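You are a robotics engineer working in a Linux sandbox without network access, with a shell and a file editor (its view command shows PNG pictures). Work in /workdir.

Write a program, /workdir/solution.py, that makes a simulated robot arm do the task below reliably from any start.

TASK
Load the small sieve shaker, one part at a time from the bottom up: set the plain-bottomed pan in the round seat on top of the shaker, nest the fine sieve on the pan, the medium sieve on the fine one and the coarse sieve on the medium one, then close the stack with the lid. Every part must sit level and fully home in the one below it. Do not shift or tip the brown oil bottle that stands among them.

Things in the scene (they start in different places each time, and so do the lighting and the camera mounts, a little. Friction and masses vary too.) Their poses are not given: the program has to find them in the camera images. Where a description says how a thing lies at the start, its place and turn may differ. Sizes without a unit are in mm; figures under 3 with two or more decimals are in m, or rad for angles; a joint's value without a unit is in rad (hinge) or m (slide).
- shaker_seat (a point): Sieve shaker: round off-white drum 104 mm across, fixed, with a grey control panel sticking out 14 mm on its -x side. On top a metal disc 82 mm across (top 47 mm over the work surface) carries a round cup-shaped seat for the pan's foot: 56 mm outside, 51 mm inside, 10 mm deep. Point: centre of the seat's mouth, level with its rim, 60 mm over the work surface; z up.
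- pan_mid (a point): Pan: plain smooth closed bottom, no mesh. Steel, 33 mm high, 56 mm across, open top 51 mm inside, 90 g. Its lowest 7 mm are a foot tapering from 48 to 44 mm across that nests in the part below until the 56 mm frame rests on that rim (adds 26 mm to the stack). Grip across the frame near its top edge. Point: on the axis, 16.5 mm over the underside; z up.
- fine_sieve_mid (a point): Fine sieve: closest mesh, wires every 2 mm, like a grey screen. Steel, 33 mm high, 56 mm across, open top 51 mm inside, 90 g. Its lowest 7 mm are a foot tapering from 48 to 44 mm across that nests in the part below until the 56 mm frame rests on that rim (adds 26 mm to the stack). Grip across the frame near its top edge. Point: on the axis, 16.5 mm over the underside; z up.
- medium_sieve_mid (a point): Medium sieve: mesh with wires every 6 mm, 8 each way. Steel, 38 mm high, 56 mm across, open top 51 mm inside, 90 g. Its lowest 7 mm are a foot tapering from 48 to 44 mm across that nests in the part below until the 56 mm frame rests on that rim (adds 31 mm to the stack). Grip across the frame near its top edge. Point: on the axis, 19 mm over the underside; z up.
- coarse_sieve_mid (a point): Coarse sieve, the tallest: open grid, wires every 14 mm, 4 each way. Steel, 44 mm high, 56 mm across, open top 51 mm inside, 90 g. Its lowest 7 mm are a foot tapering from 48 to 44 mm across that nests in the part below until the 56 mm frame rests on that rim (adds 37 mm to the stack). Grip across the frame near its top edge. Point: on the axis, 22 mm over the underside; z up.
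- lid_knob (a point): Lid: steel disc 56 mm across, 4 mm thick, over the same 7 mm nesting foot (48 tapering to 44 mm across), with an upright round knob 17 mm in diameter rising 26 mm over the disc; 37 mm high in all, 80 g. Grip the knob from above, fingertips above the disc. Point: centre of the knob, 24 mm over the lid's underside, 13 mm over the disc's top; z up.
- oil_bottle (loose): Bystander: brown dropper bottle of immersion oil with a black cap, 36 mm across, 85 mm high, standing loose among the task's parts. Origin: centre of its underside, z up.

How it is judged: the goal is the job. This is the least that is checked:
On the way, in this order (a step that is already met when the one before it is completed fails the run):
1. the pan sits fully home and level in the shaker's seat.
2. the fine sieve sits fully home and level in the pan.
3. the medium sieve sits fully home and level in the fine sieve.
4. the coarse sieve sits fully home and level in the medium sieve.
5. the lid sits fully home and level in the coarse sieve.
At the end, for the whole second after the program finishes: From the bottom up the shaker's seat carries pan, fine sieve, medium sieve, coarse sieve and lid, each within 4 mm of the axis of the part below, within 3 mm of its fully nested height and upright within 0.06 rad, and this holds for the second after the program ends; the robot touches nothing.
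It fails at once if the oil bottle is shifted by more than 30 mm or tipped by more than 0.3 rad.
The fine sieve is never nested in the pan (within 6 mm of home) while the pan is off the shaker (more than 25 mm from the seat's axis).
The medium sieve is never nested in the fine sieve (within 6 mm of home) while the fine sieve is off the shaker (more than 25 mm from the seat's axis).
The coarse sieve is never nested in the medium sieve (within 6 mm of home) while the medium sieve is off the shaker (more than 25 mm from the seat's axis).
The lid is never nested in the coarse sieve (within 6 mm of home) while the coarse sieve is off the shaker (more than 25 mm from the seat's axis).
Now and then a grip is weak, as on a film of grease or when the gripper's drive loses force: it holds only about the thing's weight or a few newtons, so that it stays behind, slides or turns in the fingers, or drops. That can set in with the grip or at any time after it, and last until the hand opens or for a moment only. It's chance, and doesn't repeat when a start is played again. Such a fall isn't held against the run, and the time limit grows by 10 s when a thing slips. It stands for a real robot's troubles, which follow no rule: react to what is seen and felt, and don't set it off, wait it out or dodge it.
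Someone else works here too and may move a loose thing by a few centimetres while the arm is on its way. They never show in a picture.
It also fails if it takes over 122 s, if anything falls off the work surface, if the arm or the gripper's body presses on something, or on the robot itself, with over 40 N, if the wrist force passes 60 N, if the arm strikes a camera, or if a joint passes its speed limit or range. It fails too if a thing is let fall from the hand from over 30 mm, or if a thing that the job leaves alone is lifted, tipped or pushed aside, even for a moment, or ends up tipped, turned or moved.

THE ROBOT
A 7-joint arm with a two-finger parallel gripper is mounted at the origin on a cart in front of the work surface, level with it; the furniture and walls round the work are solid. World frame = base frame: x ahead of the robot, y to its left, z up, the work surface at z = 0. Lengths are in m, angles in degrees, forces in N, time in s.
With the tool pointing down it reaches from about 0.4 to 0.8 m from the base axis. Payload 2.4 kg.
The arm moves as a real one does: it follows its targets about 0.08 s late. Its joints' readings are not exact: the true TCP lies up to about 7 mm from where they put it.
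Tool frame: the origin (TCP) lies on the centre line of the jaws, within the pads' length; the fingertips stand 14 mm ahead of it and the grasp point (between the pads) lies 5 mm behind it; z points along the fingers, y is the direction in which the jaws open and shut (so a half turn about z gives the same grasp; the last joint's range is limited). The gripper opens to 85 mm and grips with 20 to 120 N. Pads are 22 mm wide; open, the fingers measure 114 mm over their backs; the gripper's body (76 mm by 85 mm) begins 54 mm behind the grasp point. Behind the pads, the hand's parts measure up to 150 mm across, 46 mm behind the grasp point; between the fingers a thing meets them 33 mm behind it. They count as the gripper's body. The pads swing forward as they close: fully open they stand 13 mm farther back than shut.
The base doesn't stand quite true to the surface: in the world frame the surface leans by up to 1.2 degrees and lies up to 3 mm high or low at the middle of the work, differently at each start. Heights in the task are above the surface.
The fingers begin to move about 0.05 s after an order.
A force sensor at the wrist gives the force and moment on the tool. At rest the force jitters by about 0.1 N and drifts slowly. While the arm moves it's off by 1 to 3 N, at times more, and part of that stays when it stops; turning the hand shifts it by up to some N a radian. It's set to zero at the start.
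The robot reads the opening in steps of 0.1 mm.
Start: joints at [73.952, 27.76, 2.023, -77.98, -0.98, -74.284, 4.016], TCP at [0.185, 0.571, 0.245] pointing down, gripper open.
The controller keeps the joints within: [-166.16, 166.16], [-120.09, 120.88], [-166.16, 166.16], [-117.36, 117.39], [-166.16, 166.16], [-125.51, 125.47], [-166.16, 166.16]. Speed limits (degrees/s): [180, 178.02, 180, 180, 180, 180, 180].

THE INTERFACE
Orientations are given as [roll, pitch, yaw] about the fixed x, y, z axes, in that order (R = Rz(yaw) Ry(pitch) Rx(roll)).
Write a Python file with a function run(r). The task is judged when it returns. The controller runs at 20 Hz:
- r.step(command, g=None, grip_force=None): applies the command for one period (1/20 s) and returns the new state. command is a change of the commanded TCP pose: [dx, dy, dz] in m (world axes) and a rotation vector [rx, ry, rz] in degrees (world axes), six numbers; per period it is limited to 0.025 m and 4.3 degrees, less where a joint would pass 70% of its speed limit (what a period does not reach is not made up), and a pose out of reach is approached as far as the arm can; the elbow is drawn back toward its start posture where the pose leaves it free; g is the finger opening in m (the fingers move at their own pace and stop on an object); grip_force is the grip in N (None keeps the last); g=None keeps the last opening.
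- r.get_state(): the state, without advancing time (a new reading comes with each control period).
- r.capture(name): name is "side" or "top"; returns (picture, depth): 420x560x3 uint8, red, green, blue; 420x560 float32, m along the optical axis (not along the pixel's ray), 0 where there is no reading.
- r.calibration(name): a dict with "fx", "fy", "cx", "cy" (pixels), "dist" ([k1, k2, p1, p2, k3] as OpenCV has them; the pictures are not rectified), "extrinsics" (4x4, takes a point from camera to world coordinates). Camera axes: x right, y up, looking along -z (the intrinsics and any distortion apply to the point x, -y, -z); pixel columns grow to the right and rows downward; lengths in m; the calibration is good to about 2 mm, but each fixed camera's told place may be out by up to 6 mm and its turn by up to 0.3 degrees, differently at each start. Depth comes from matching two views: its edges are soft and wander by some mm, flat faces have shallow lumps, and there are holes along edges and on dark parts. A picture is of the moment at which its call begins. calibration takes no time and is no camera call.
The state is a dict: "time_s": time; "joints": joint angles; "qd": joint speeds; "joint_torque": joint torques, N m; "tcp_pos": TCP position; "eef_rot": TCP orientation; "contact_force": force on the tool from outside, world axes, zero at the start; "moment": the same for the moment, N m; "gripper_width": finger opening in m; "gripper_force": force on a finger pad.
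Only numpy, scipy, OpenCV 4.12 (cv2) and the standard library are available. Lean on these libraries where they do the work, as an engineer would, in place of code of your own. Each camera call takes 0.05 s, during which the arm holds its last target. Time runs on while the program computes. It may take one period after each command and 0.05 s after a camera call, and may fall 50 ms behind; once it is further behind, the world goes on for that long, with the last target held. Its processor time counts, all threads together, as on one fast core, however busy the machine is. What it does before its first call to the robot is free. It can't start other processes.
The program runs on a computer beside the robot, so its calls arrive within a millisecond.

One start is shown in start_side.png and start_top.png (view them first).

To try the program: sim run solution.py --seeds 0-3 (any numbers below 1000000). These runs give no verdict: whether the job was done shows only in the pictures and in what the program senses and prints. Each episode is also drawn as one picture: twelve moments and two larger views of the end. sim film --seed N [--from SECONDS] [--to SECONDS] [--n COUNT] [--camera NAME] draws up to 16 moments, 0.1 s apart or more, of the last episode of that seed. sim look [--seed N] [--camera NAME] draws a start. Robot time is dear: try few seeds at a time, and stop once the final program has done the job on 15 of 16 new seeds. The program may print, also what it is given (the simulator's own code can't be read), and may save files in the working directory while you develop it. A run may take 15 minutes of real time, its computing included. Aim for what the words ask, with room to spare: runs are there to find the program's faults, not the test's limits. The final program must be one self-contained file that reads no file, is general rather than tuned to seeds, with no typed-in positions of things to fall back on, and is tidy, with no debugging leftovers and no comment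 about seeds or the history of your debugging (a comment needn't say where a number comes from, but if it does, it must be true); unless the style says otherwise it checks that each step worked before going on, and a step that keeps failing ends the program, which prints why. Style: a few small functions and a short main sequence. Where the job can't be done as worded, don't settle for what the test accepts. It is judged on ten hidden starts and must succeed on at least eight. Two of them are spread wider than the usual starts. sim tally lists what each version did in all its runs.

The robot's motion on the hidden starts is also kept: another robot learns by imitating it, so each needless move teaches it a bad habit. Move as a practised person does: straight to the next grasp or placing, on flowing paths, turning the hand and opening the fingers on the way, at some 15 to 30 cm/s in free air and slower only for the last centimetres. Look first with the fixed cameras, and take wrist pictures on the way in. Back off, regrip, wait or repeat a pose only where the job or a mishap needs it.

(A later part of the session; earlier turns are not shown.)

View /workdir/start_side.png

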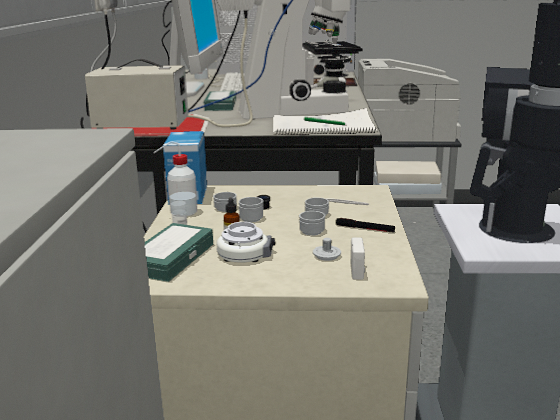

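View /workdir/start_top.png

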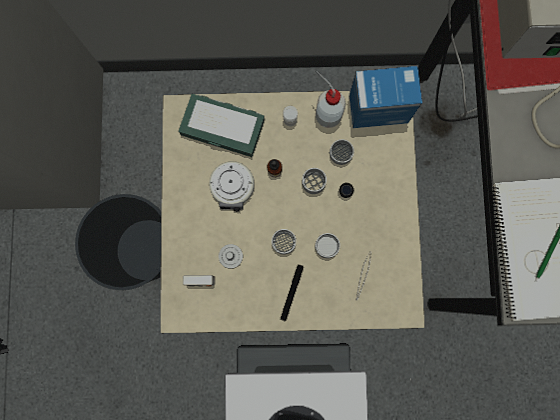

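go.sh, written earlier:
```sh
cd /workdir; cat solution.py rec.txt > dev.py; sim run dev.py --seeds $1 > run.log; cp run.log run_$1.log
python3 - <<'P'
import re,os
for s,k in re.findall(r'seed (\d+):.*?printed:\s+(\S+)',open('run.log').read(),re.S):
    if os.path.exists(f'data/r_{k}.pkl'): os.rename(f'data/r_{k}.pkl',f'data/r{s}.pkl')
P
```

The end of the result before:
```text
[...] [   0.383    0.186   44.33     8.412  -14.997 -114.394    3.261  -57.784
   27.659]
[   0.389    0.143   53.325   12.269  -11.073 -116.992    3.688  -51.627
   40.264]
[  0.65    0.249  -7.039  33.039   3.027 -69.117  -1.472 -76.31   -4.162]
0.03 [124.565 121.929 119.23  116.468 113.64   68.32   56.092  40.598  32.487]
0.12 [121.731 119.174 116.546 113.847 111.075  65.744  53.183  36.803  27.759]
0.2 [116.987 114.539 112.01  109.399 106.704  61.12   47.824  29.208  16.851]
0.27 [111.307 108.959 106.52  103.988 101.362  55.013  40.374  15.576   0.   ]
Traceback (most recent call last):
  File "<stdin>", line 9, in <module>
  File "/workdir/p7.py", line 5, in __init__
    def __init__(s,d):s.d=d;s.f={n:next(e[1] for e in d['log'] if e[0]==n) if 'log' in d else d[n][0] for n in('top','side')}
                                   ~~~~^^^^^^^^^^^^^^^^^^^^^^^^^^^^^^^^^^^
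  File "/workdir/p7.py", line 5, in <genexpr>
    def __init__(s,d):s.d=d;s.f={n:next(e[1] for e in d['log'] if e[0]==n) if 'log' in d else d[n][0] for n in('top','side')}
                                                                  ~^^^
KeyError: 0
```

```bash
cd /workdir; sed -i "s/if 'log' in d else/if 'top' not in d else/" p7.py; python3 - <<'E'
from p7 import *
SC=[Scene(R(pickle.load(open(f'data/s{sd}.pkl','rb')))) for sd in range(48)]
W=np.array([list(s.where.values()) for s in SC]);r=np.linalg.norm(W,axis=2)*1000;print(r.min(0),r.max(0),W.min((0,1))*1000,W.max((0,1))*1000)
print([(i,int(r[i,1:].min())) for i in np.argsort(r[:,1:].min(1))[:12]]);print([(i,int(r[i].max())) for i in np.argsort(-r.max(1))[:8]])
Q=np.array([[s.centre(n,p+RIM[n]*Z)[1] for n,p in s.where.items()] for s in SC])*100;print(Q.min(0),np.median(Q,0))
import io,contextlib
o=io.StringIO()
with contextlib.redirect_stdout(o):
  for i,s in enumerate(SC):
    for n in HEIGHT:
        print(i,'pick',end=' ');s.free_yaw(n,s.where[n]+(HEIGHT[n]-.005)*Z,min(.085,WIDTH[n]+.04),.04)
        print(i,'place',end=' ');s.free_yaw(n,s.stack_top+(HEIGHT[n]-.012)*Z,WIDTH[n]+.02,.058);s.loose.remove(n);s.stack_top+=(HEIGHT[n]-FOOT)*Z
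print(*[l for l in o.getvalue().splitlines() if l.split()[-3]!='0' or float(l.split()[-2])<.014],sep='\n')
d=pickle.load(open('old/r0.pkl','rb'))
print([(s['joints'],s['tcp_pos']*1000) for k,a,s in d['log'] if abs(s['time_s']-5.2)<.01])
E
```

```text
[418.9 417.  425.6 426.1 439.7 432.5] [680.6 719.  713.3 711.5 715.7 704.5] [ 358.1 -260.2    0. ] [718.6 267.1   0. ]
[(np.int64(17), 416), (np.int64(6), 421), (np.int64(12), 425), (np.int64(5), 425), (np.int64(25), 426), (np.int64(0), 427), (np.int64(16), 429), (np.int64(27), 431), (np.int64(18), 431), (np.int64(3), 432), (np.int64(22), 433), (np.int64(45), 435)]
[(np.int64(9), 718), (np.int64(22), 715), (np.int64(8), 713), (np.int64(14), 711), (np.int64(38), 708), (np.int64(4), 707), (np.int64(41), 705), (np.int64(31), 704)]
[49.6 14.7 46.1 25.2 38.6 39.9] [66.4 40.7 57.3 30.1 52.7 53.5]
1 pick yaw fine sieve -20 0.015 0.0068
1 pick yaw medium sieve -10 0.015 0.0137
2 pick yaw fine sieve -20 0.015 -0.0015
2 pick yaw lid -10 0.015 0.0135
4 pick yaw pan -70 0.015 -0.01
5 pick yaw pan -40 0.015 -0.0083
5 pick yaw medium sieve 40 0.015 0.0042
5 pick yaw coarse sieve -10 0.015 0.0104
7 pick yaw pan 10 0.015 0.0119
8 pick yaw pan 20 0.015 0.0103
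8 pick yaw medium sieve -50 0.015 0.0038
9 pick yaw pan 50 0.015 -0.0078
9 pick yaw fine sieve -10 0.015 0.0099
9 pick yaw medium sieve 10 0.015 0.0093
10 pick yaw coarse sieve -30 0.015 0.0023
11 pick yaw medium sieve 0 0.0137 0.0137
11 pick yaw lid -30 0.015 0.0099
12 pick yaw coarse sieve -10 0.015 0.0115
13 pick yaw pan 10 0.0086 0.0056
13 pick yaw fine sieve -20 0.015 0.0073
14 pick yaw lid -40 0.0149 -0.0019
15 pick yaw medium sieve 10 0.015 0.0105
16 pick yaw fine sieve 30 0.015 0.0051
17 pick yaw lid -40 0.015 0.0015
18 pick yaw pan 30 0.015 -0.0045
18 pick yaw coarse sieve 40 0.015 -0.0019
20 pick yaw pan -10 0.015 0.0131
21 pick yaw medium sieve -40 0.015 -0.0041
21 pick yaw coarse sieve -40 0.015 0.0022
21 pick yaw lid -20 0.015 0.0095
22 pick yaw coarse sieve -30 0.015 -0.0046
24 pick yaw fine sieve 20 0.015 0.007
24 pick yaw coarse sieve -10 0.015 0.0144
25 pick yaw fine sieve 20 0.015 0.0044
25 pick yaw coarse sieve -10 0.015 0.0117
28 pick yaw coarse sieve 30 0.0147 -0.0012
29 pick yaw fine sieve 30 0.015 0.0072
30 pick yaw pan -10 0.0148 0.0139
30 pick yaw medium sieve 50 0.015 -0.0012
30 pick yaw coarse sieve 10 0.015 0.0117
32 pick yaw pan 20 0.015 0.0078
32 pick yaw fine sieve -10 0.015 0.0108
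32 pick yaw coarse sieve 0 0.0134 0.0134
33 pick yaw pan -10 0.015 0.0115
33 pick yaw coarse sieve 20 0.015 0.0077
34 pick yaw medium sieve 20 0.015 0.0118
35 pick yaw medium sieve -20 0.015 0.0001
36 pick yaw pan -10 0.015 0.0105
36 pick yaw coarse sieve -30 0.011 0.0004
37 pick yaw fine sieve 20 0.015 0.0109
37 pick yaw coarse sieve -20 0.015 0.0037
38 pick yaw pan -40 0.015 -0.0035
38 pick yaw fine sieve 10 0.015 0.0143
38 pick yaw lid 30 0.015 0.0114
40 pick yaw fine sieve 10 0.0146 0.0136
41 pick yaw coarse sieve -20 0.015 0.0138
43 pick yaw fine sieve 20 0.015 0.0037
44 pick yaw coarse sieve -40 0.015 0.0019
44 pick yaw lid 20 0.0145 0.0009
45 pick yaw pan -10 0.015 0.0108
45 pick yaw coarse sieve -30 0.015 0.006
46 pick yaw coarse sieve -30 0.015 0.0079
47 pick yaw coarse sieve -10 0.015 0.0107
[(array([  20.3,   34.2,  -24.6, -113.3,   23.6,  -37.6,  -19.6]), array([421.7, -25. ,  22.2]))]
```

```bash
cd /workdir; cat > solution.py <<'E'
"""Load the sieve shaker: pan, fine, medium and coarse sieve, lid.

The top camera finds and names the parts, both cameras measure the arm's error, the side
camera checks each part before the grasp and in the hand, and touch confirms each nesting.

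Positions are in the table frame (the world frame, levelled with the work surface); a thing's
place is the centre of its underside. Lengths are in m, yaw in degrees, forces in N.
"""
from collections import deque
from copy import copy

import cv2
import numpy as np
from scipy import ndimage
from scipy.interpolate import interp1d
from scipy.linalg import null_space
from scipy.optimize import linear_sum_assignment
from scipy.spatial import ConvexHull
from scipy.spatial.distance import cdist
from scipy.spatial.transform import Rotation

cv2.setNumThreads(1)
norm = np.linalg.norm
X, Y, Z = np.eye(3)
LEVEL = X + Y
GREY = np.full(3, 1 / 3, np.float32)

RADIUS, WALL, FOOT, SEAT, BOTTLE = .028, .0025, .007, .060, .085
HEIGHT = {"pan": .033, "fine sieve": .033, "medium sieve": .038, "coarse sieve": .044, "lid": .037}
RIM = HEIGHT | {"lid": .011, "shaker": SEAT}
WIDTH = dict.fromkeys(HEIGHT, 2 * RADIUS) | {"lid": .017}
# A shape is a list of convex round pieces, each spanned by circles of (radius, height).
SHAPE = {name: [[(.022, 0), (RADIUS, FOOT), (RADIUS, RIM[name])]] for name in HEIGHT}
SHAPE["lid"].append([(.0085, .011), (.0085, .037)])
COLLAR, NECK = [(.0375, .108), (.0375, .152)], [(.024, .172), (.024, .250)]  # the wrist, over the TCP

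GRIP = {name: (top - .005) * Z for name, top in HEIGHT.items()}  # TCP over a held part's underside
OPENING = {name: min(.085, width + .04) for name, width in WIDTH.items()}
FINGERTIPS, SENSOR = .014, .157  # under and over the TCP
GRIP_FORCE, TOUCH = 35, 5
PERIOD, FAST, SLOW, CREEP, TURN_RATE = .05, .26, .11, .028, 80


class Mishap(Exception):
    """A step did not work."""


# ---------------------------------------------------------------- seeing
# Three ways a curve can show in a picture. at(d) gives the log colours d pixels off the curve.

def edge(at, out, along):
    """The border of an evenly coloured thing on any background."""
    def differ(a, b):
        return np.sqrt(abs(5 * (a - b) - 4 * ((a - b) @ GREY)[..., None]) @ GREY)
    inner, outer, own = at(-.75 * out), at(.75 * out), np.median(at(-2.5 * out)[:, ::4], 1, keepdims=True)
    step = differ(inner, outer) - differ(at(.75 * along), at(-.75 * along))
    return (step + np.minimum(differ(outer, own), .6) - np.minimum(differ(inner, own), .6)) / 2


def bright_line(at, out, along):
    return sum(np.tanh(3 * (at(0) - at(1.1 * d)) @ GREY) for d in (out, -out)) / 2


def dark_inside(at, out, along):
    return np.tanh((at(.8 * out) - at(-.8 * out)) @ GREY)


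class Camera:
    def __init__(self, r, name):
        cal = r.calibration(name)
        self.r, self.name = r, name
        self.K = np.array([[cal["fx"], 0, cal["cx"]], [0, cal["fy"], cal["cy"]], [0, 0, 1]])
        self.dist = np.array(cal["dist"], float)
        pose = np.array(cal["extrinsics"], float)
        self.axes, self.pos = pose[:3, :3] * [1, -1, -1], pose[:3, 3]
        self.pixels = np.mgrid[:560:2, :420:2].T
        flat = cv2.undistortPoints(self.pixels.reshape(-1, 1, 2).astype(float), self.K, self.dist)
        self.rays = cv2.convertPointsToHomogeneous(flat).reshape(*self.pixels.shape[:2], 3)

    def shoot(self):
        picture, self.depth = self.r.capture(self.name)
        self.image = cv2.LUT(picture, np.log(np.arange(256, dtype=np.float32) + 15))

    def cloud(self):
        """The 3-D point of every second pixel; NaN where there is no depth."""
        depth = cv2.medianBlur(self.depth, 5)[::2, ::2, None]
        return self.pos + self.rays @ self.axes.T * np.where(depth > 0, depth, np.nan)

    def project(self, points):
        local = (points - self.pos) @ self.axes
        pixels = cv2.projectPoints(local.reshape(-1, 3), np.zeros(3), np.zeros(3), self.K, self.dist)[0]
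        return pixels.reshape(*local.shape[:-1], 2).astype(np.float32)

    def plan_view(self, corner, step, size):
        """The picture resampled on a level grid; rows run along x, columns along y."""
        to_grid = np.linalg.inv(self.axes.T @ np.c_[step * Y, step * X, corner - self.pos])
        maps = cv2.initUndistortRectifyMap(self.K, self.dist, to_grid, np.eye(3), (size, size), cv2.CV_32FC1)
        return cv2.remap(self.image, *maps, cv2.INTER_CUBIC)

    def arc(self, centre, radius, share=1):
        """A level circle, or the share of it that faces the camera."""
        facing = np.arctan2(*(self.pos - centre)[1::-1])
        angle = facing + np.pi * np.linspace(-share, share, int(36 * share) + 1)
        return centre + radius * np.c_[np.cos(angle), np.sin(angle), 0 * angle]

    def outline(self, shape, base, look=edge):
        """The silhouettes of a shape's pieces, as (points, look) curves."""
        curves = []
        for piece in shape:
            points = np.vstack([self.arc(base + z * Z, radius) for radius, z in piece])
            hull = cv2.convexHull(self.project(points), clockwise=True, returnPoints=False).ravel()
            loop = points[np.r_[hull, hull[0]]]
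            way = np.r_[0, norm(np.diff(loop, axis=0), axis=1).cumsum()]
            curves.append((interp1d(way, loop, axis=0)(np.linspace(0, way[-1], 52)), look))
        return curves

    def match(self, curves, axes, reach):
        """Slide curves along two axes, coarsely and then finely: (best shift, its score)."""
        centre, best = curves[0][0].mean(0), np.zeros(3)
        for span, step in ((reach, max(.002, reach / 18)), (.0016, .0004)):
            ticks = np.arange(-span, span + step / 2, step)
            shifts = best + np.dstack(np.meshgrid(ticks, ticks)).reshape(-1, 2) @ np.array(axes)
            slide = (self.project(centre + shifts) - self.project(centre))[:, None]
            score = total = 0
            for points, look in curves:
                line = self.project(points)
                length = norm(np.diff(line, axis=0), axis=1)
                along = np.diff(line, axis=0) / length[:, None]
                pixels = (line[1:] + line[:-1]) / 2 + slide
                score += look(lambda d: cv2.remap(self.image, pixels + d, None, cv2.INTER_LINEAR),
                              along[:, ::-1] * np.float32([-1, 1]), along) @ length
                total += length.sum()
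            best = shifts[score.argmax()]
        return best, score.max() / total


def fit_surface(cloud):
    """The work surface in a point cloud: (its middle, its rotation from level)."""
    points = near = cloud[(abs(cloud[..., 2]) < .025) & (cloud[..., 0] > .25)]
    for tolerance in (.012, .007, .005, .005):
        middle = near.mean(0)
        normal = np.linalg.eigh(np.cov(near.T))[1][:, 0]
        near = points[abs((points - middle) @ normal) < tolerance]
    return middle, Rotation.align_vectors([normal * np.sign(normal[2])], [Z])[0]


def circles(top, middle):
    """Round things of the parts' size in the top picture, clearest first: (spot, clarity)."""
    corner, step = middle + [-.34, -.34, RIM["pan"]], .002
    view = top.plan_view(corner, step, 340)
    gx, gy = cv2.Sobel(view, -1, 0, 1), cv2.Sobel(view, -1, 1, 0)
    power = (gx * gx + gy * gy) @ GREY + .06
    x, y = np.mgrid[-17:18, -17:18] * step
    ring, angle = np.exp(-.5 * ((np.hypot(x, y) - .027) / .0015) ** 2), 2 * np.arctan2(y, x)
    score = (cv2.filter2D((gx * gx - gy * gy) @ GREY / power, -1, ring * np.cos(angle))
             + cv2.filter2D(2 * gx * gy @ GREY / power, -1, ring * np.sin(angle))) / ring.sum()
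    peaks = np.argwhere((score == ndimage.maximum_filter(score, 35)) & (score > .4))
    return sorted(((corner + step * np.r_[p, 0], score[tuple(p)]) for p in peaks), key=lambda c: -c[1])


def floor_traits(top, spot):
    """How much the floor of a ring looks like plain steel, a close screen and an open grid."""
    floor = top.plan_view(spot - [.02, .02, .012], .001, 41) @ GREY
    window = np.cos(np.minimum(np.hypot(*np.mgrid[-20:21, -20:21]) / 20, 1) * np.pi / 2)
    light = np.average(floor, weights=window)
    rough = np.median(np.hypot(*np.gradient(floor))[window > .3])
    waves = abs(np.fft.fft2((floor - light) * window, (128, 128))) / window.sum()
    crossed = np.minimum(waves, np.roll(np.rot90(waves), 1, 0))
    per_mm = np.hypot(*np.meshgrid(*[np.fft.fftfreq(128)] * 2))
    medium, coarse = (crossed[abs(per_mm - 1 / pitch) < .008].max() for pitch in (6, 14))
    return {"plain": light - np.log(rough + .002), "screen": -light - 3 * rough - 5 * medium, "grid": coarse}


class Scene:
    """Where the parts, the stack's mouth and the obstacles are."""

    def __init__(self, r):
        self.top, self.side = Camera(r, "top"), Camera(r, "side")
        self.top.shoot()
        self.side.shoot()
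        middle, self.lean = fit_surface(self.top.cloud())
        self.middle, self.depth_bias = middle * LEVEL, middle * Z
        for camera in (self.top, self.side):
            camera.axes = self.lean.as_matrix().T @ camera.axes
            camera.pos = self.from_world(camera.pos)
        self.cloud = self.top.cloud() - self.depth_bias
        self.mouth, self.where = self.find_seat(), self.find_parts()
        # The parts tie the side camera to the top one.
        curves = [c for name, base in self.where.items() for c in self.side.outline(SHAPE[name], base)]
        self.side.pos -= self.side.match(curves, (X, Z), .024)[0]
        self.side_at_start = copy(self.side)

    def from_world(self, point):
        return self.middle + self.lean.apply(point - self.middle, inverse=True)

    def to_world(self, point):
        return self.middle + self.lean.apply(point - self.middle)

    def heights(self, spot, radius):
        columns, rows = np.round(self.top.project(self.top.arc(spot, radius)) / 2).T
        return ndimage.map_coordinates(self.cloud[..., 2], [rows, columns], order=0)

    def height(self, spot):
        return np.median(np.nan_to_num(self.heights(spot, .004)))

    def centre(self, name, spot, z=0):
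        """A round thing's exact place, from its rim or the screw in the seat: (place, score)."""
        top = self.top
        base = top.pos + (spot - top.pos) * (z + RIM[name] - top.pos[2]) / (spot - top.pos)[2] - RIM[name] * Z
        if name == "shaker":
            curves = [(top.arc(base + (SEAT - .010) * Z, .0035), dark_inside)]
        elif name == "lid":
            curves = top.outline(SHAPE[name], base)
        else:
            curves = [(top.arc(base + RIM[name] * Z, RADIUS - WALL / 2), bright_line)]
        shift, score = top.match(curves, (X, Y), .006)
        return base + shift, score

    def find_seat(self):
        for spot, _ in circles(self.top, self.middle):
            if np.mean(abs(self.heights(spot, .032) - .046) < .015) > .8:
                return self.centre("shaker", spot)[0] + SEAT * Z
        raise Mishap("the shaker is not in view")

    def part_spots(self):
        """Low circles that are clear, or faint with a knob in the middle."""
        return [spot for spot, clarity in circles(self.top, self.middle)
                if (-.015 if clarity > .52 else .012) < self.height(spot) < .034]

    def find_parts(self):
        things = [floor_traits(self.top, s) | {"spot": s, "high": self.height(s)} for s in self.part_spots()[:5]]
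        if len(things) < 5:
            raise Mishap(f"only {len(things)} of the five parts are in view")
        where = {}
        for name, trait in (("pan", "plain"), ("fine sieve", "screen"), ("lid", "high"),
                            ("coarse sieve", "grid"), ("medium sieve", "grid")):
            things.sort(key=lambda thing: thing[trait])
            where[name] = self.centre(name, things.pop()["spot"])[0]
        return where

    def refresh(self, tcp, lost=None):
        """Follow what has moved, as far as the top camera sees past the arm. Returns the parts seen."""
        self.top.shoot()
        cloud = self.top.cloud() - self.depth_bias
        hidden = (ndimage.maximum_filter(cloud[..., 2] > .22, 21)
                  | (norm(self.top.pixels - self.top.project(tcp + .04 * Z), axis=2) < 50))
        np.copyto(self.cloud, cloud, where=~hidden[..., None] & np.isfinite(cloud))
        spots = [s for s in self.part_spots() if not hidden.T[tuple(self.top.project(s).astype(int) // 2)]]
        names, seen = list(self.where), []
        gaps = cdist([self.where[name][:2] for name in names], np.reshape(spots, (-1, 3))[:, :2])
        for i, j in zip(*linear_sum_assignment(np.sqrt(np.minimum(gaps, .07)) + .01 * gaps)):
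            base, score = self.centre(names[i], spots[j])
            if names[i] == lost or (gaps[i, j] < .07 and score > .2):
                seen.append(names[i])
                if names[i] == lost or norm(base - self.where[names[i]]) > .005:
                    print("moved", names[i], base - self.where[names[i]], score) #DBG
                    self.where[names[i]] = base
        return seen

    def follow(self, name):
        """Correct a part's place from the side picture, which still shows it under the hand."""
        curves = self.side.outline(SHAPE[name], self.where[name])
        trim, here = self.side.match(curves, (X, Z), .002)
        shift, there = self.side.match(curves, (X, Y), .054)
        curves = self.side.outline(SHAPE[name], self.where[name] + shift)
        before = self.side_at_start.match(curves, (X, Z), 0)[1]
        print("follow", trim * 1000, round(here, 2), shift * 1000, round(there, 2), round(before, 2)) #DBG
        if there > max(here, before, .09) + .05:
            print("moved (side)") #DBG
            self.where[name] = self.where[name] + shift
        elif here > .17:
            self.where[name] = self.where[name] + trim * X

    def obstacles(self, but):
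        """Points on top of all that stands on the surface. Depth flattens peaks and misses thin rims."""
        points = self.cloud[(self.cloud[..., 2] > .012) & (self.cloud[..., 2] < .22)] + .015 * Z
        tops = [base + RIM[name] * Z for name, base in self.where.items() if name != but]
        return np.vstack([points] + [self.top.arc(top, RADIUS) for top in tops + [self.mouth + .01 * Z]])

    def free_yaw(self, name, tcp, opening):
        """The smallest yaw that leaves fingers, knuckles and body room at tcp."""
        points = self.obstacles(name) - tcp
        distance = norm(points[:, :2], axis=1)
        points = points[(distance > (.058 if tcp[2] > SEAT else .038)) & (distance < .11)]

        def room(yaw):
            x, y, z = (points @ Rotation.from_euler("z", yaw, degrees=True).as_matrix()).T
            cores = ((.003, opening / 2 + .005, 0), (.01, .065, .04), (.028, .033, .07))  # 1 cm inside the hand
            return min(norm(np.maximum([abs(x) - thick, abs(y) - wide, low - z], 0), axis=0).min(initial=.027)
                       for thick, wide, low in cores)
        return max(range(-90, 91, 10), key=lambda yaw: room(yaw) - 5e-5 * abs(yaw))

    def route(self, name, start, end, hang):
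        """Points from above start to above end, pulled taut over the obstacles and round the arm's base."""
        line, index = np.linspace(start, end, 20), np.arange(20)
        reach = norm(line[:, :2], axis=1, keepdims=True)
        line[:, :2] *= np.maximum(1, np.minimum(.42, np.linspace(reach[0], reach[-1], 20)) / reach)
        points = self.obstacles(name)
        tops = np.where(cdist(line[:, :2], points[:, :2]) < .09, points[:, 2], 0).max(1, initial=BOTTLE)
        needed = np.maximum(line[:, 2], tops + hang + .018)
        corners = np.sort(ConvexHull(np.r_[np.c_[index, needed], [[0, 0], [19, 0]]]).vertices)[:-2]
        line[:, 2] = np.interp(index, corners, needed[corners])
        return line


# ---------------------------------------------------------------- moving

class Arm:
    """Smooth moves in the table frame, corrected for the error between joint readings and cameras."""

    def __init__(self, r, scene):
        self.r, self.scene, self.state = r, scene, r.get_state()
        self.opening, self.held, self.loads = OPENING["pan"], None, deque(maxlen=3)
        self.error, self.spread = np.zeros(7), np.diag([.008] * 3 + [.006] * 4) ** 2
        self.restart()

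    def restart(self):
        """Take the present pose as the commanded one."""
        self.sent = self.state["tcp_pos"], Rotation.from_euler("xyz", self.state["eef_rot"], degrees=True)
        self.path = deque([np.r_[self.scene.from_world(self.sent[0]), self.state["eef_rot"][2]]] * 6, maxlen=6)

    def effect(self, point):
        """How the error (a shift, a small turn and a stretch) displaces a point."""
        lever = (point - self.scene.middle) * LEVEL
        return np.c_[np.eye(3), np.cross(np.eye(3), lever).T, lever]

    def corrected(self, point):
        return point + self.effect(point) @ self.error

    def tcp(self):
        return self.corrected(self.scene.from_world(self.state["tcp_pos"]))

    def learn(self, miss, directions, noise):
        """Kalman update: along these directions the hand was found off by miss."""
        h = directions @ self.effect(self.tcp())
        gain = self.spread @ h.T @ np.linalg.inv(h @ self.spread @ h.T + noise ** 2 * np.eye(len(h)))
        self.error += gain @ directions @ miss
        self.spread -= gain @ h @ self.spread

    def tick(self, pose):
        """Head for pose (x, y, z, yaw) for one period; averaging the path rounds its corners."""
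        self.path.append(pose)
        *point, yaw = np.mean(self.path, axis=0)
        point = self.scene.to_world(point)
        turn = self.scene.lean * Rotation.from_euler("xyz", [180, 0, yaw], degrees=True)
        command = np.r_[point - self.sent[0], (turn * self.sent[1].inv()).as_rotvec(degrees=True)]
        self.sent = point, turn
        self.state = self.r.step(command, self.opening, GRIP_FORCE)
        self.loads.append(np.r_[self.state["contact_force"], self.state["moment"]])
        if self.held and self.state["gripper_width"] < WIDTH[self.held] - .007:
            raise Mishap("it slipped from the fingers")

    def move(self, points, speed, yaw=None, until=lambda: False):
        """Go through the points. Returns just before arriving, so that the next move blends in."""
        points = np.array([2 * point - self.corrected(point) for point in points])
        start = self.path[-1]
        yaws = np.linspace(start[3], start[3] if yaw is None else yaw, len(points))
        poses = np.vstack([start, np.c_[points, yaws]])
        legs = np.diff(poses, axis=0)
        times = np.r_[0, np.maximum(norm(legs[:, :3], axis=1) / speed + 1e-6, abs(legs[:, 3]) / TURN_RATE).cumsum()]
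        for pose in interp1d(times, poses, axis=0)(np.linspace(0, times[-1], int(times[-1] / PERIOD) + 2)[1:]):
            if until():
                return
            self.tick(pose)

    def nudge(self, shift):
        """Shift at once, without smoothing."""
        self.path.extend([pose + np.r_[shift, 0] for pose in self.path])
        self.arrive(1)

    def arrive(self, periods):
        for _ in range(periods):
            self.tick(self.path[-1])

    def fingers(self, opening):
        """Move the fingers until they stop; returns their width."""
        self.opening, self.held, widths = opening, None, []
        while len(widths) < 4 or (np.ptp(widths[-2:]) > .0004 and len(widths) < 40):
            self.arrive(1)
            widths.append(self.state["gripper_width"])
        return widths[-1]


# ---------------------------------------------------------------- the job

def sight_wrist(arm, camera):
    """Learn the arm's error from where the black wrist shows in the camera's last picture."""
    tcp = arm.tcp()
    if camera.name == "side":
        band = camera.arc(tcp + COLLAR[1][1] * Z, .0225, .5)[::-1]
        curves, axes = camera.outline([COLLAR, NECK], tcp, dark_inside) + [(band, dark_inside)], (X, Z)
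    elif tcp[1] > .12:  # elsewhere the forearm covers the collar
        curves, axes = [(camera.arc(tcp + COLLAR[0][1] * Z, COLLAR[0][0], .5), dark_inside)], (X, Y)
    else:
        return
    miss, score = camera.match(curves, axes, .022)
    print("sight", camera.name, (tcp * 1000).round(), (miss * 1000).round(1), round(score, 2)) #DBG
    if score > (.2 if camera.name == "side" else .3):
        arm.learn(miss, null_space([tcp + COLLAR[0][1] * Z - camera.pos]).T, .001)


def travel(arm, scene, name, end, yaw, until=lambda: False):
    """Rise and go over the obstacles to a point above end, turning the hand on the way."""
    hang = GRIP[name][2] if arm.held else FINGERTIPS
    arm.move(scene.route(name, arm.corrected(arm.path[-1][:3]), end, hang), FAST, yaw, until)


def approach(arm, scene, name):
    """Bring the open hand over a part, looking on the way whether it has been moved."""
    def head_for_part(**options):
        goal = scene.where[name] + GRIP[name]
        travel(arm, scene, name, goal + .07 * Z, scene.free_yaw(name, goal, OPENING[name]), **options)
        return goal

    def time_to_look():
        if not arm.error.any():
            return arm.tcp()[1] < .22  # the wrist has come in over the surface
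        return norm((arm.tcp() - scene.where[name])[:2]) < .18

    arm.opening = OPENING[name]
    head_for_part(until=time_to_look)
    scene.refresh(arm.tcp())
    sight_wrist(arm, scene.top)
    goal = head_for_part()
    arm.move([goal + .045 * Z], .15)
    scene.side.shoot()
    sight_wrist(arm, scene.side)
    if scene.where[name][2] == 0:
        scene.follow(name)
    moved = scene.where[name] + GRIP[name]
    if norm(moved - goal) > .008:
        head_for_part()


def pick(arm, scene, name):
    goal = scene.where[name] + GRIP[name]
    arm.move([goal + .012 * Z], SLOW)
    arm.arrive(2)
    limit = np.mean(arm.loads, axis=0)[2] + TOUCH
    arm.move([goal], CREEP, until=lambda: arm.loads[-1][2] > limit)
    if arm.loads[-1][2] > limit:
        arm.nudge(.012 * Z)
        raise Mishap("a finger landed on something")
    arm.arrive(2)
    width = arm.fingers(0)
    print("grip", name, width, round(arm.path[-1][3]), ((arm.tcp() - goal) * 1000).round(1)) #DBG
    if abs(width - WIDTH[name]) > .005:
        raise Mishap(f"the fingers closed to {width * 1000:.0f} mm")
    if norm(arm.tcp() - goal) > .003:  # at the edge of its reach the arm falls short of the command
        arm.restart()
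    arm.held = name


def lower(arm, goal):
    """Let the held part down, giving way sideways, until it rests: (final load, last sideways push)."""
    zero, push = np.mean(arm.loads, axis=0), np.zeros(3)
    for _ in range(60):
        load, left = arm.loads[-1] - zero, (arm.tcp() - goal)[2]
        if load[2] > TOUCH:
            return load, push
        if left < -.006:
            break
        push = (load[:3] - np.clip(load[:3], -.6, .6)) * LEVEL
        arm.nudge(np.clip(push * .0002, -.0005, .0005) - (.0009 if left > .003 else .0006) * Z)
    raise Mishap("it did not come to rest at its nested height")


def carry(arm, scene, name):
    """Take the held part to just over the stack. Returns the TCP position that will nest it."""
    goal = scene.mouth - FOOT * Z + GRIP[name]
    travel(arm, scene, name, goal, scene.free_yaw(name, goal, WIDTH[name] + .02))
    arm.move([goal + .018 * Z], SLOW)
    scene.side.shoot()
    sight_wrist(arm, scene.side)
    curves = scene.side.outline(SHAPE[name], arm.tcp() - GRIP[name])
    (trim, here), (shift, there) = (scene.side.match(curves, (X, Z), reach) for reach in (.002, .018))
    print("held", trim * 1000, round(here, 2), shift * 1000, round(there, 2)) #DBG
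    if name == "lid":  # the fingers hide too much of it
        return goal
    if there > max(here, .11) + .05:
        return goal - shift
    return goal - trim * X if here > .15 else goal


def nest(arm, scene, name, goal):
    """Feel the held part home and let go. On the rim, the moment tells which way the mouth lies."""
    aim = goal
    for _ in range(6):
        arm.move([aim + (FOOT + .004) * Z], SLOW)
        arm.arrive(5)
        load, push = lower(arm, aim)
        miss = goal - arm.tcp()
        print("  rest", (-miss * 1000).round(1), load.round(2), push.round(1)) #DBG
        arm.nudge(.0012 * Z)
        if miss[2] > -.004:
            miss -= np.clip(push * .001, -.001, .001)
            arm.learn(miss, np.array([Y, Z]), .0003)
            scene.mouth = scene.mouth - miss * X + (HEIGHT[name] - FOOT) * Z
            del scene.where[name]
            arm.fingers(WIDTH[name] + .02)
            return
        contact = np.cross(Z, load[3:]) - (SENSOR + GRIP[name][2]) * load[:3] * LEVEL
        aim = aim - .0035 * contact / norm(contact)
    raise Mishap("it keeps landing on the rim")


def recover(arm, scene, name):
    """After a mishap, let go and find the part again, on the work surface or loose on the stack."""
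    stayed_behind = arm.held and norm(arm.tcp() - GRIP[name] - scene.where[name]) < .055
    arm.fingers(OPENING[name])
    if stayed_behind:
        return
    aside = Rotation.from_euler("z", np.copysign(38, arm.tcp()[1]), degrees=True).apply([.42, 0, .16])
    arm.move([arm.tcp() + .04 * Z], FAST)
    travel(arm, scene, name, aside, 0)
    arm.arrive(9)
    arm.restart()
    if name not in scene.refresh(arm.tcp(), lost=name):
        home = scene.mouth - FOOT * Z
        scene.side.shoot()
        shift, score = scene.side.match(scene.side.outline(SHAPE[name], home), (X, Z), .01)
        print("on stack?", shift * 1000, score) #DBG
        if score < .09:
            raise Mishap(f"the {name} stands neither on the work surface nor on the stack")
        scene.where[name] = scene.centre(name, home + RIM[name] * Z, home[2] + .002)[0]


def load_part(arm, scene, name):
    for tries_left in (3, 2, 1, 0):
        try:
            approach(arm, scene, name)
            pick(arm, scene, name)
            return nest(arm, scene, name, carry(arm, scene, name))
        except Mishap as trouble:
            print(f"{name}: {trouble}")
        if tries_left:
            recover(arm, scene, name)
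    raise Mishap(f"the {name} could not be stacked in four tries")


def run(r):
    np.set_printoptions(suppress=True, precision=4, legacy="1.25") #DBG
    try:
        scene = Scene(r)
        arm = Arm(r, scene)
        for name in HEIGHT:
            load_part(arm, scene, name)
        arm.move([arm.tcp() + .05 * Z], FAST)
        arm.arrive(6)
        print("The shaker is loaded.")
    except Mishap as trouble:
        print(f"Stopped: {trouble}")
E
python3 - <<'E'
import pickle,numpy as np,time,solution as S,v1
class R:
    def __init__(s,d):s.d=d
    def calibration(s,n):return s.d[n+'_cal']
    def capture(s,n):return s.d[n][0]
E=[]
for sd in range(48):
    r=R(pickle.load(open(f'data/s{sd}.pkl','rb')));a=S.Scene(r);b=v1.Scene(r)
    E.append([np.linalg.norm(a.where[n]-b.where[n]) for n in S.HEIGHT]+[np.linalg.norm(a.mouth-b.stack_top),np.linalg.norm(a.side.pos-b.side.pos),len(a.part_spots())/1000])
print((np.max(E,0)*1000).round(1),(np.mean(E,0)*1000).round(2));t=time.time();a.follow('lid');print(time.time()-t)
E
bash go.sh 0-5; cat run.log
```

```text
[3.387e+02 4.000e-01 4.000e-01 5.000e-01 4.960e+02 4.000e-01 3.000e+00
 5.000e+00] [ 7.6   0.21  0.21  0.23 11.27  0.24  1.11  5.  ]
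follow [0.8 0.  0.4] 0.15 [ 1.2 -1.2  0. ] 0.15 0.15
0.022922277450561523
seed 0: ran (36.75 s)
  peaks (forces smoothed over 0.04 s; joint_speed as a share of its limit): {'wrist_N': 20.2, 'joint_speed': 0.24}
  printed:
    0.352351
    1.95 sight top [362. 213. 164.] [ 6.  -1.6  0. ] 0.53
    3.10 sight side [427. -28. 103.] [-1.2  0.   7.6] 0.47
    4.50 grip pan 0.054703999999999996 0 [ 0.3 -0.   0.8]
    6.20 sight side [ 572. -222.  120.] [ 0.   0.  -0.4] 0.58
    6.20 held [0.8 0.  0.8] 0.39 [0.8 0.  0.8] 0.39
    6.85   rest [0.  0.1 7.1] [ 0.03  0.87  6.11  0.07  0.13 -0.03] [0. 0. 0.]
    7.95   rest [3.  2.1 0.6] [-3.84  3.32 19.85  0.85  0.62 -0.  ] [0. 0. 0.]
    9.45 sight side [566. -82. 105.] [-0.4  0.   0. ] 0.62
    10.80 grip fine sieve 0.054495999999999996 0 [ 0.3 -0.   0.8]
    12.00 sight side [ 575. -215.  140.] [ 0.   0.  -0.4] 0.58
    12.00 held [ 0.8  0.  -0. ] 0.4 [ 0.8  0.  -0. ] 0.4
    13.05   rest [0.  0.1 0.7] [-1.02  0.27  7.2   0.24  0.14 -0.01] [0. 0. 0.]
    14.60 sight side [ 434. -217.  108.] [-0.4  0.  -0.4] 0.41
    15.90 grip medium sieve 0.054599999999999996 0 [ 0.3 -0.1  0.8]
    17.20 sight side [ 567. -223.  170.] [0. 0. 0.] 0.6
    17.20 held [2.8 0.  0.4] 0.32 [2.8 0.  0.4] 0.32
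    18.85   rest [ 0.2 -0.  -6. ] [-1.16  0.8  13.22  0.38  0.19  0.03] [0. 0. 0.]
    21.70 sight side [433. 248. 111.] [1.2 0.  2.4] 0.23
    23.05 grip coarse sieve 0.054599999999999996 0 [-0.3 -0.3  0.6]
    25.65 sight side [ 574. -214.  208.] [ 0.4  0.  -1.6] 0.56
    25.65 held [-1.2  0.  -2. ] 0.24 [-1.2  0.  -2. ] 0.24
    26.70   rest [0.1 0.1 1.1] [-1.26  1.18 10.05  0.41  0.21  0.01] [0. 0. 0.]
    29.60 sight side [606. 268. 104.] [0.4 0.  0. ] 0.36
    31.00 grip lid 0.015808 0 [ 1.4 -0.4  2.3]
    33.60 sight side [ 575. -214.  238.] [ 0.4  0.  -1.6] 0.58
    33.60 held [ 0.4  0.  -2.4] 0.18 [ 0.4  0.  -2.4] 0.18
    34.55   rest [0.3 0.1 2.3] [-0.37  1.37  8.39  0.35 -0.07 -0.02] [0. 0. 0.]
    35.40 The shaker is loaded.
seed 1: ran (36.38 s, 0.08 s of it while the program computed)
  peaks (forces smoothed over 0.04 s; joint_speed as a share of its limit): {'wrist_N': 20.16, 'joint_speed': 0.26}
  printed:
    0.374236
    2.35 sight top [567. 252. 129.] [-0.4  3.2  0. ] 0.64
    2.75 sight side [605. 224. 102.] [-2.4  0.   6.4] 0.38
    4.15 grip pan 0.054391999999999996 0 [0.4 0.3 0.7]
    5.65 sight side [420. 207. 122.] [ 0.8  0.  -1.2] 0.31
    5.65 held [ 2.   0.  -1.6] 0.25 [ 2.   0.  -1.6] 0.25
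    6.75   rest [1.7 0.2 0.6] [-2.47  0.12 27.1  -0.17  0.62 -0.  ] [ 2.2 -0.7  0. ]
    9.05 sight side [587. -91. 102.] [-2.4  0.   0.4] 0.5
    10.40 grip fine sieve 0.054495999999999996 -20 [0.4 0.2 1. ]
    12.40 sight side [426. 199. 141.] [0.4 0.  0.4] 0.33
    12.40 held [ 2.   0.  -0.4] 0.26 [ 2.   0.  -0.4] 0.26
    13.55   rest [ 0.2  0.3 -0.3] [-1.04  0.61 11.05 -0.03  0.29 -0.01] [0. 0. 0.]
    14.45 sight top [437. 186. 156.] [-1.2  0.   0. ] 0.55
    15.35 sight side [542.  41. 104.] [0. 0. 0.] 0.44
    16.70 grip medium sieve 0.054495999999999996 -20 [0.5 0.3 1.1]
    18.20 sight side [427. 199. 171.] [ 1.2  0.  -0.4] 0.43
    18.20 held [ 2.  0. -2.] 0.26 [ 2.  0. -2.] 0.26
    19.30   rest [0.2 0.3 0.5] [-1.4   0.42 15.78  0.09  0.36 -0.01] [0. 0. 0.]
    21.75 sight side [ 515. -173.  110.] [-0.8  0.   0.8] 0.57
    23.10 grip coarse sieve 0.054495999999999996 0 [0.4 0.1 1.1]
    25.30 sight side [423. 197. 209.] [ 0.8  0.  -1.2] 0.35
    25.30 held [ 2.4  0.  -1.2] 0.3 [ 2.4  0.  -1.2] 0.3
    26.50   rest [ 0.3  0.2 -0.8] [-0.42 -0.11  8.6  -0.19  0.15  0.  ] [0. 0. 0.]
    29.15 sight side [ 619. -171.  104.] [-0.4  0.   0. ] 0.56
    30.50 grip lid 0.015704 0 [0.2 0.2 0.8]
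    32.90 sight side [427. 198. 239.] [ 0.4  0.  -1.2] 0.37
    32.90 held [ 0.8  0.  -0.4] 0.23 [ 3.6  0.  -1.6] 0.23
    34.10   rest [ 0.2  0.3 -0.9] [-0.49 -0.23  5.68 -0.14  0.13 -0.01] [0. 0. 0.]
    34.95 The shaker is loaded.
seed 2: ran (38.73 s, 0.12 s of it while the program computed)
  peaks (forces smoothed over 0.04 s; joint_speed as a share of its limit): {'wrist_N': 14.69, 'joint_speed': 0.27}; upsets: ['pan was moved 19 mm at 2.7 s']
  printed:
    0.333031
    2.01 sight top [390. 219. 171.] [6.4 0.  0. ] 0.66
    3.41 sight side [547. -59. 103.] [-4.   0.  11.6] 0.56
    4.86 grip pan 0.052728 -10 [0.1 0.2 0.4]
    6.96 sight side [ 613. -147.  121.] [ 1.2  0.  -0.4] 0.63
    6.96 held [0.8 0.  0.8] 0.08 [18.4  0.   2.8] 0.29
    8.01   rest [0.4 0.3 3. ] [-1.96  1.26 15.96  0.42  0.21  0.03] [0. 0. 0.]
    10.41 sight side [593. 138. 105.] [-0.8  0.   1.6] 0.37
    11.76 grip fine sieve 0.054599999999999996 -30 [0.5 0.3 1.2]
    14.21 sight side [ 613. -147.  147.] [0.4 0.  2.4] 0.58
    14.21 held [-0.8  0.   2.4] 0.37 [-0.8  0.   2.4] 0.37
    15.41   rest [ 0.2  0.4 -0.6] [-1.1   0.75  9.54  0.37  0.23  0.04] [0. 0. 0.]
    17.66 sight side [491. 108. 106.] [-0.4  0.   0. ] 0.38
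    19.01 grip medium sieve 0.054599999999999996 0 [0.  0.2 1. ]
    21.21 sight side [ 613. -146.  178.] [0.  0.  1.6] 0.55
    21.21 held [-0.8  0.   3.2] 0.3 [-0.8  0.   3.2] 0.3
    22.46   rest [ 0.3  0.4 -1.1] [-1.29  0.46  8.62  0.29  0.2   0.01] [0. 0. 0.]
    25.11 sight side [413. 228. 112.] [-1.2  0.  -0.4] 0.27
    26.41 grip coarse sieve 0.054599999999999996 0 [-0.1  0.1  0.9]
    28.91 sight side [ 614. -148.  213.] [0.  0.  1.2] 0.6
    28.91 held [-2.   0.   3.6] 0.2 [-2.   0.   3.6] 0.2
    30.16   rest [ 0.3  0.4 -1.3] [-1.01  1.03  7.72  0.33  0.16  0.01] [0. 0. 0.]
    32.31 sight side [689.  16. 105.] [1.2 0.  0.4] 0.37
    33.71 grip lid 0.015808 -20 [ 0.5 -0.3  1.4]
    35.36 sight side [ 618. -140.  239.] [-0.4  0.   0.4] 0.61
    35.36 held [2.4 0.  3.6] 0.11 [2.4 0.  6. ] 0.15
    36.46   rest [0.4 0.4 0.6] [-0.77  0.47  8.7   0.27  0.12  0.01] [0. 0. 0.]
    37.31 The shaker is loaded.
seed 3: ran (33.35 s)
  peaks (forces smoothed over 0.04 s; joint_speed as a share of its limit): {'wrist_N': 14.72, 'joint_speed': 0.27}; upsets: ['pan was moved 25 mm at 1.5 s']
  printed:
    0.325716
    2.00 moved pan [-0.0128  0.0216  0.    ] 0.31088832
    2.00 sight top [405. 215. 154.] [ 2.  -6.8  0. ] 0.49
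    2.65 sight side [470. 108. 103.] [-2.8  0.  13.6] 0.35
    4.10 grip pan 0.054599999999999996 0 [0.2 0.6 0.4]
    6.20 sight side [646. -90. 120.] [0.  0.  3.2] 0.51
    6.20 held [-1.2  0.  -0.8] 0.26 [-1.2  0.  -0.8] 0.26
    7.20   rest [0.2 0.3 1.4] [-1.77  0.71 10.82  0.34  0.25  0.03] [0. 0. 0.]
    8.95 sight side [ 562. -262.  103.] [-1.6  0.   2.4] 0.57
    10.30 grip fine sieve 0.054599999999999996 0 [0.4 0.1 0.4]
    11.85 sight side [647. -91. 146.] [0.4 0.  1.2] 0.52
    11.85 held [-0.  0.  2.] 0.41 [-0.  0.  2.] 0.41
    13.00   rest [ 0.2  0.3 -0.4] [-1.45  1.08  9.61  0.24  0.29  0.01] [0. 0. 0.]
    15.10 sight side [ 382. -207.  106.] [-3.2  0.  -0.4] 0.48
    16.40 grip medium sieve 0.054703999999999996 0 [0.3 0.2 0.5]
    18.30 sight side [645. -92. 175.] [1.6 0.  1.2] 0.48
    18.30 held [-0.   0.   2.4] 0.4 [-0.   0.   2.4] 0.4
    19.50   rest [ 0.3  0.3 -0.9] [-2.27  0.51  9.58  0.24  0.34 -0.01] [-0.1  0.   0. ]
    21.30 sight side [437. -91. 113.] [-2.  0.  0.] 0.45
    22.60 grip coarse sieve 0.054703999999999996 0 [0.4 0.3 0.5]
    24.15 sight side [638. -91. 207.] [0.  0.  1.2] 0.51
    24.15 held [-0.8  0.   1.6] 0.36 [-0.8  0.   1.6] 0.36
    25.25   rest [ 0.2  0.4 -0. ] [-0.57  0.76  6.26  0.18  0.18 -0.01] [0. 0. 0.]
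    27.15 sight side [632.  97. 105.] [1.2 0.  0.8] 0.52
    28.55 grip lid 0.015808 0 [ 0.9 -1.   0.9]
    30.15 sight side [645. -83. 238.] [0.8 0.  0.8] 0.39
    30.15 held [1.6 0.  2. ] 0.16 [ 5.2  0.  -2.4] 0.15
    31.15   rest [0.3 0.5 1.3] [-0.65  1.26  8.16  0.35  0.12  0.03] [0. 0. 0.]
    32.00 The shaker is loaded.
seed 4: ran (39.35 s, 0.05 s of it while the program computed)
  peaks (forces smoothed over 0.04 s; joint_speed as a share of its limit): {'wrist_N': 12.98, 'joint_speed': 0.47}
  printed:
    0.369834
    2.15 sight top [463. 217. 221.] [-1.2 -2.   0. ] 0.63
    4.40 sight side [702. -82. 101.] [-5.2  0.   4.8] 0.37
    5.75 grip pan 0.054495999999999996 -70 [ 0.3 -0.2  0.1]
    8.50 sight side [ 592. -165.  120.] [-1.6  0.  -0.4] 0.49
    8.50 held [-2.4  0.  -0.4] 0.32 [-2.4  0.  -0.4] 0.32
    9.70   rest [ 1.  -0.4 -0.4] [-0.28  0.1   5.08  0.11  0.04 -0.02] [0. 0. 0.]
    12.55 sight side [543. 238. 102.] [-3.2  0.   1.2] 0.27
    13.90 grip fine sieve 0.054495999999999996 40 [0.4 0.1 0.9]
    16.85 sight side [ 593. -164.  146.] [-0.8  0.  -0.4] 0.47
    16.85 held [-2.   0.   0.4] 0.32 [-2.   0.   0.4] 0.32
    18.00   rest [ 0.1 -0.1 -0.1] [-1.61  1.45 10.03  0.26  0.32  0.  ] [0. 0. 0.]
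    19.80 sight side [ 474. -182.  107.] [-1.6  0.   0. ] 0.49
    21.10 grip medium sieve 0.054599999999999996 0 [ 0.3 -0.1  0.9]
    22.80 sight side [ 592. -164.  178.] [-0.4  0.  -0.4] 0.48
    22.80 held [ 0.4  0.  -0.4] 0.27 [ 0.4  0.  -0.4] 0.27
    23.85   rest [ 0.1 -0.1  0.7] [-0.83  1.01  8.99  0.28  0.21 -0.01] [0. 0. 0.]
    26.25 sight side [468. 169. 111.] [-1.6  0.   0. ] 0.31
    27.60 grip coarse sieve 0.054599999999999996 0 [-0.1 -0.1  0.7]
    29.85 sight side [ 593. -165.  213.] [-0.4  0.  -0.4] 0.48
    29.85 held [-1.6  0.   0.4] 0.28 [-1.6  0.   0.4] 0.28
    31.00   rest [ 0.1 -0.  -0.4] [-0.36  0.69  5.25  0.28  0.07  0.01] [0. 0. 0.]
    33.10 sight side [571.   0. 109.] [-1.2  0.   0. ] 0.45
    34.45 grip lid 0.015704 10 [ 0.  -0.1  0.7]
    36.05 sight side [ 592. -156.  238.] [ 0.   0.  -0.8] 0.46
    36.05 held [-2.   0.  -1.6] 0.14 [-2.   0.  -1.6] 0.14
    37.15   rest [ 0.1 -0.   0.3] [-0.36  0.46  6.06  0.18  0.06  0.  ] [0. 0. 0.]
    38.00 The shaker is loaded.
seed 5: ran (32.05 s, 0.05 s of it while the program computed)
  peaks (forces smoothed over 0.04 s; joint_speed as a share of its limit): {'wrist_N': 18.7, 'joint_speed': 0.43}
  printed:
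    0.328780
    2.15 sight top [501. 268. 137.] [ 2.4 -3.6  0. ] 0.67
    2.60 sight side [537. 235.  99.] [-3.6  0.  10.8] 0.34
    4.00 grip pan 0.054599999999999996 -40 [ 0.1 -0.1 -0. ]
    5.45 sight side [538.  60. 123.] [-2.   0.  -0.4] 0.55
    5.45 held [-2.  0. -0.] 0.15 [-2.  0. -0.] 0.15
    6.60   rest [ 0.1  0.3 -0.4] [-2.17 -0.27 13.32  0.28  0.36  0.03] [0. 0. 0.]
    8.15 sight side [426. -40. 105.] [-1.2  0.  -1.2] 0.44
    9.45 grip fine sieve 0.054703999999999996 0 [ 0.3 -0.1  0.9]
    10.70 sight side [530.  55. 140.] [ 0.   0.  -0.8] 0.57
    10.70 held [-0.  0. -2.] 0.18 [-0.  0. -2.] 0.18
    11.75   rest [ 0.2 -0.   1.1] [-3.55  0.59 16.07  0.32  0.6   0.  ] [0. 0. 0.]
    13.55 sight side [541. -62. 107.] [ 0.4  0.  -0.4] 0.54
    14.85 grip medium sieve 0.054599999999999996 -60 [ 0.2 -0.1  0.5]
    16.40 sight side [538.  55. 172.] [ 0.   0.  -0.8] 0.54
    16.40 held [ 1.2  0.  -2. ] 0.26 [ 1.2  0.  -2. ] 0.26
    17.40   rest [0.2 0.1 1.5] [-0.83  0.63  8.66  0.31  0.15  0.01] [0. 0. 0.]
    19.40 sight side [ 528. -209.  110.] [0.4 0.  0.8] 0.48
    20.75 grip coarse sieve 0.054599999999999996 -20 [ 0.4 -0.2  0.9]
    22.50 sight side [537.  53. 208.] [ 0.   0.  -0.4] 0.56
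    22.50 held [1.6 0.  1.2] 0.17 [ 1.6  0.  -7.2] 0.35
    23.60   rest [ 0.2  0.1 -0.2] [-1.16  0.19  7.81  0.25  0.16 -0.01] [0. 0. 0.]
    25.60 sight side [391. 244. 106.] [-1.2  0.   0.4] 0.26
    27.00 grip lid 0.015808 0 [ 0.5 -0.5  1. ]
    28.70 sight side [532.  68. 238.] [ 0.   0.  -0.4] 0.57
    28.70 held [-1.6  0.   0.4] 0.18 [-1.6  0.   0.4] 0.18
    29.85   rest [ 0.2  0.1 -0.3] [-0.71  0.47  7.15  0.27  0.15 -0.  ] [0. 0. 0.]
    30.70 The shaker is loaded.
seed 0 drawn, picture: /workdir/pics/film_60_0.png
seed 1 drawn, picture: /workdir/pics/film_60_1.png
seed 2 drawn, picture: /workdir/pics/film_60_2.png
seed 3 drawn, picture: /workdir/pics/film_60_3.png
seed 4 drawn, picture: /workdir/pics/film_60_4.png
seed 5 drawn, picture: /workdir/pics/film_60_5.png
6 run
```

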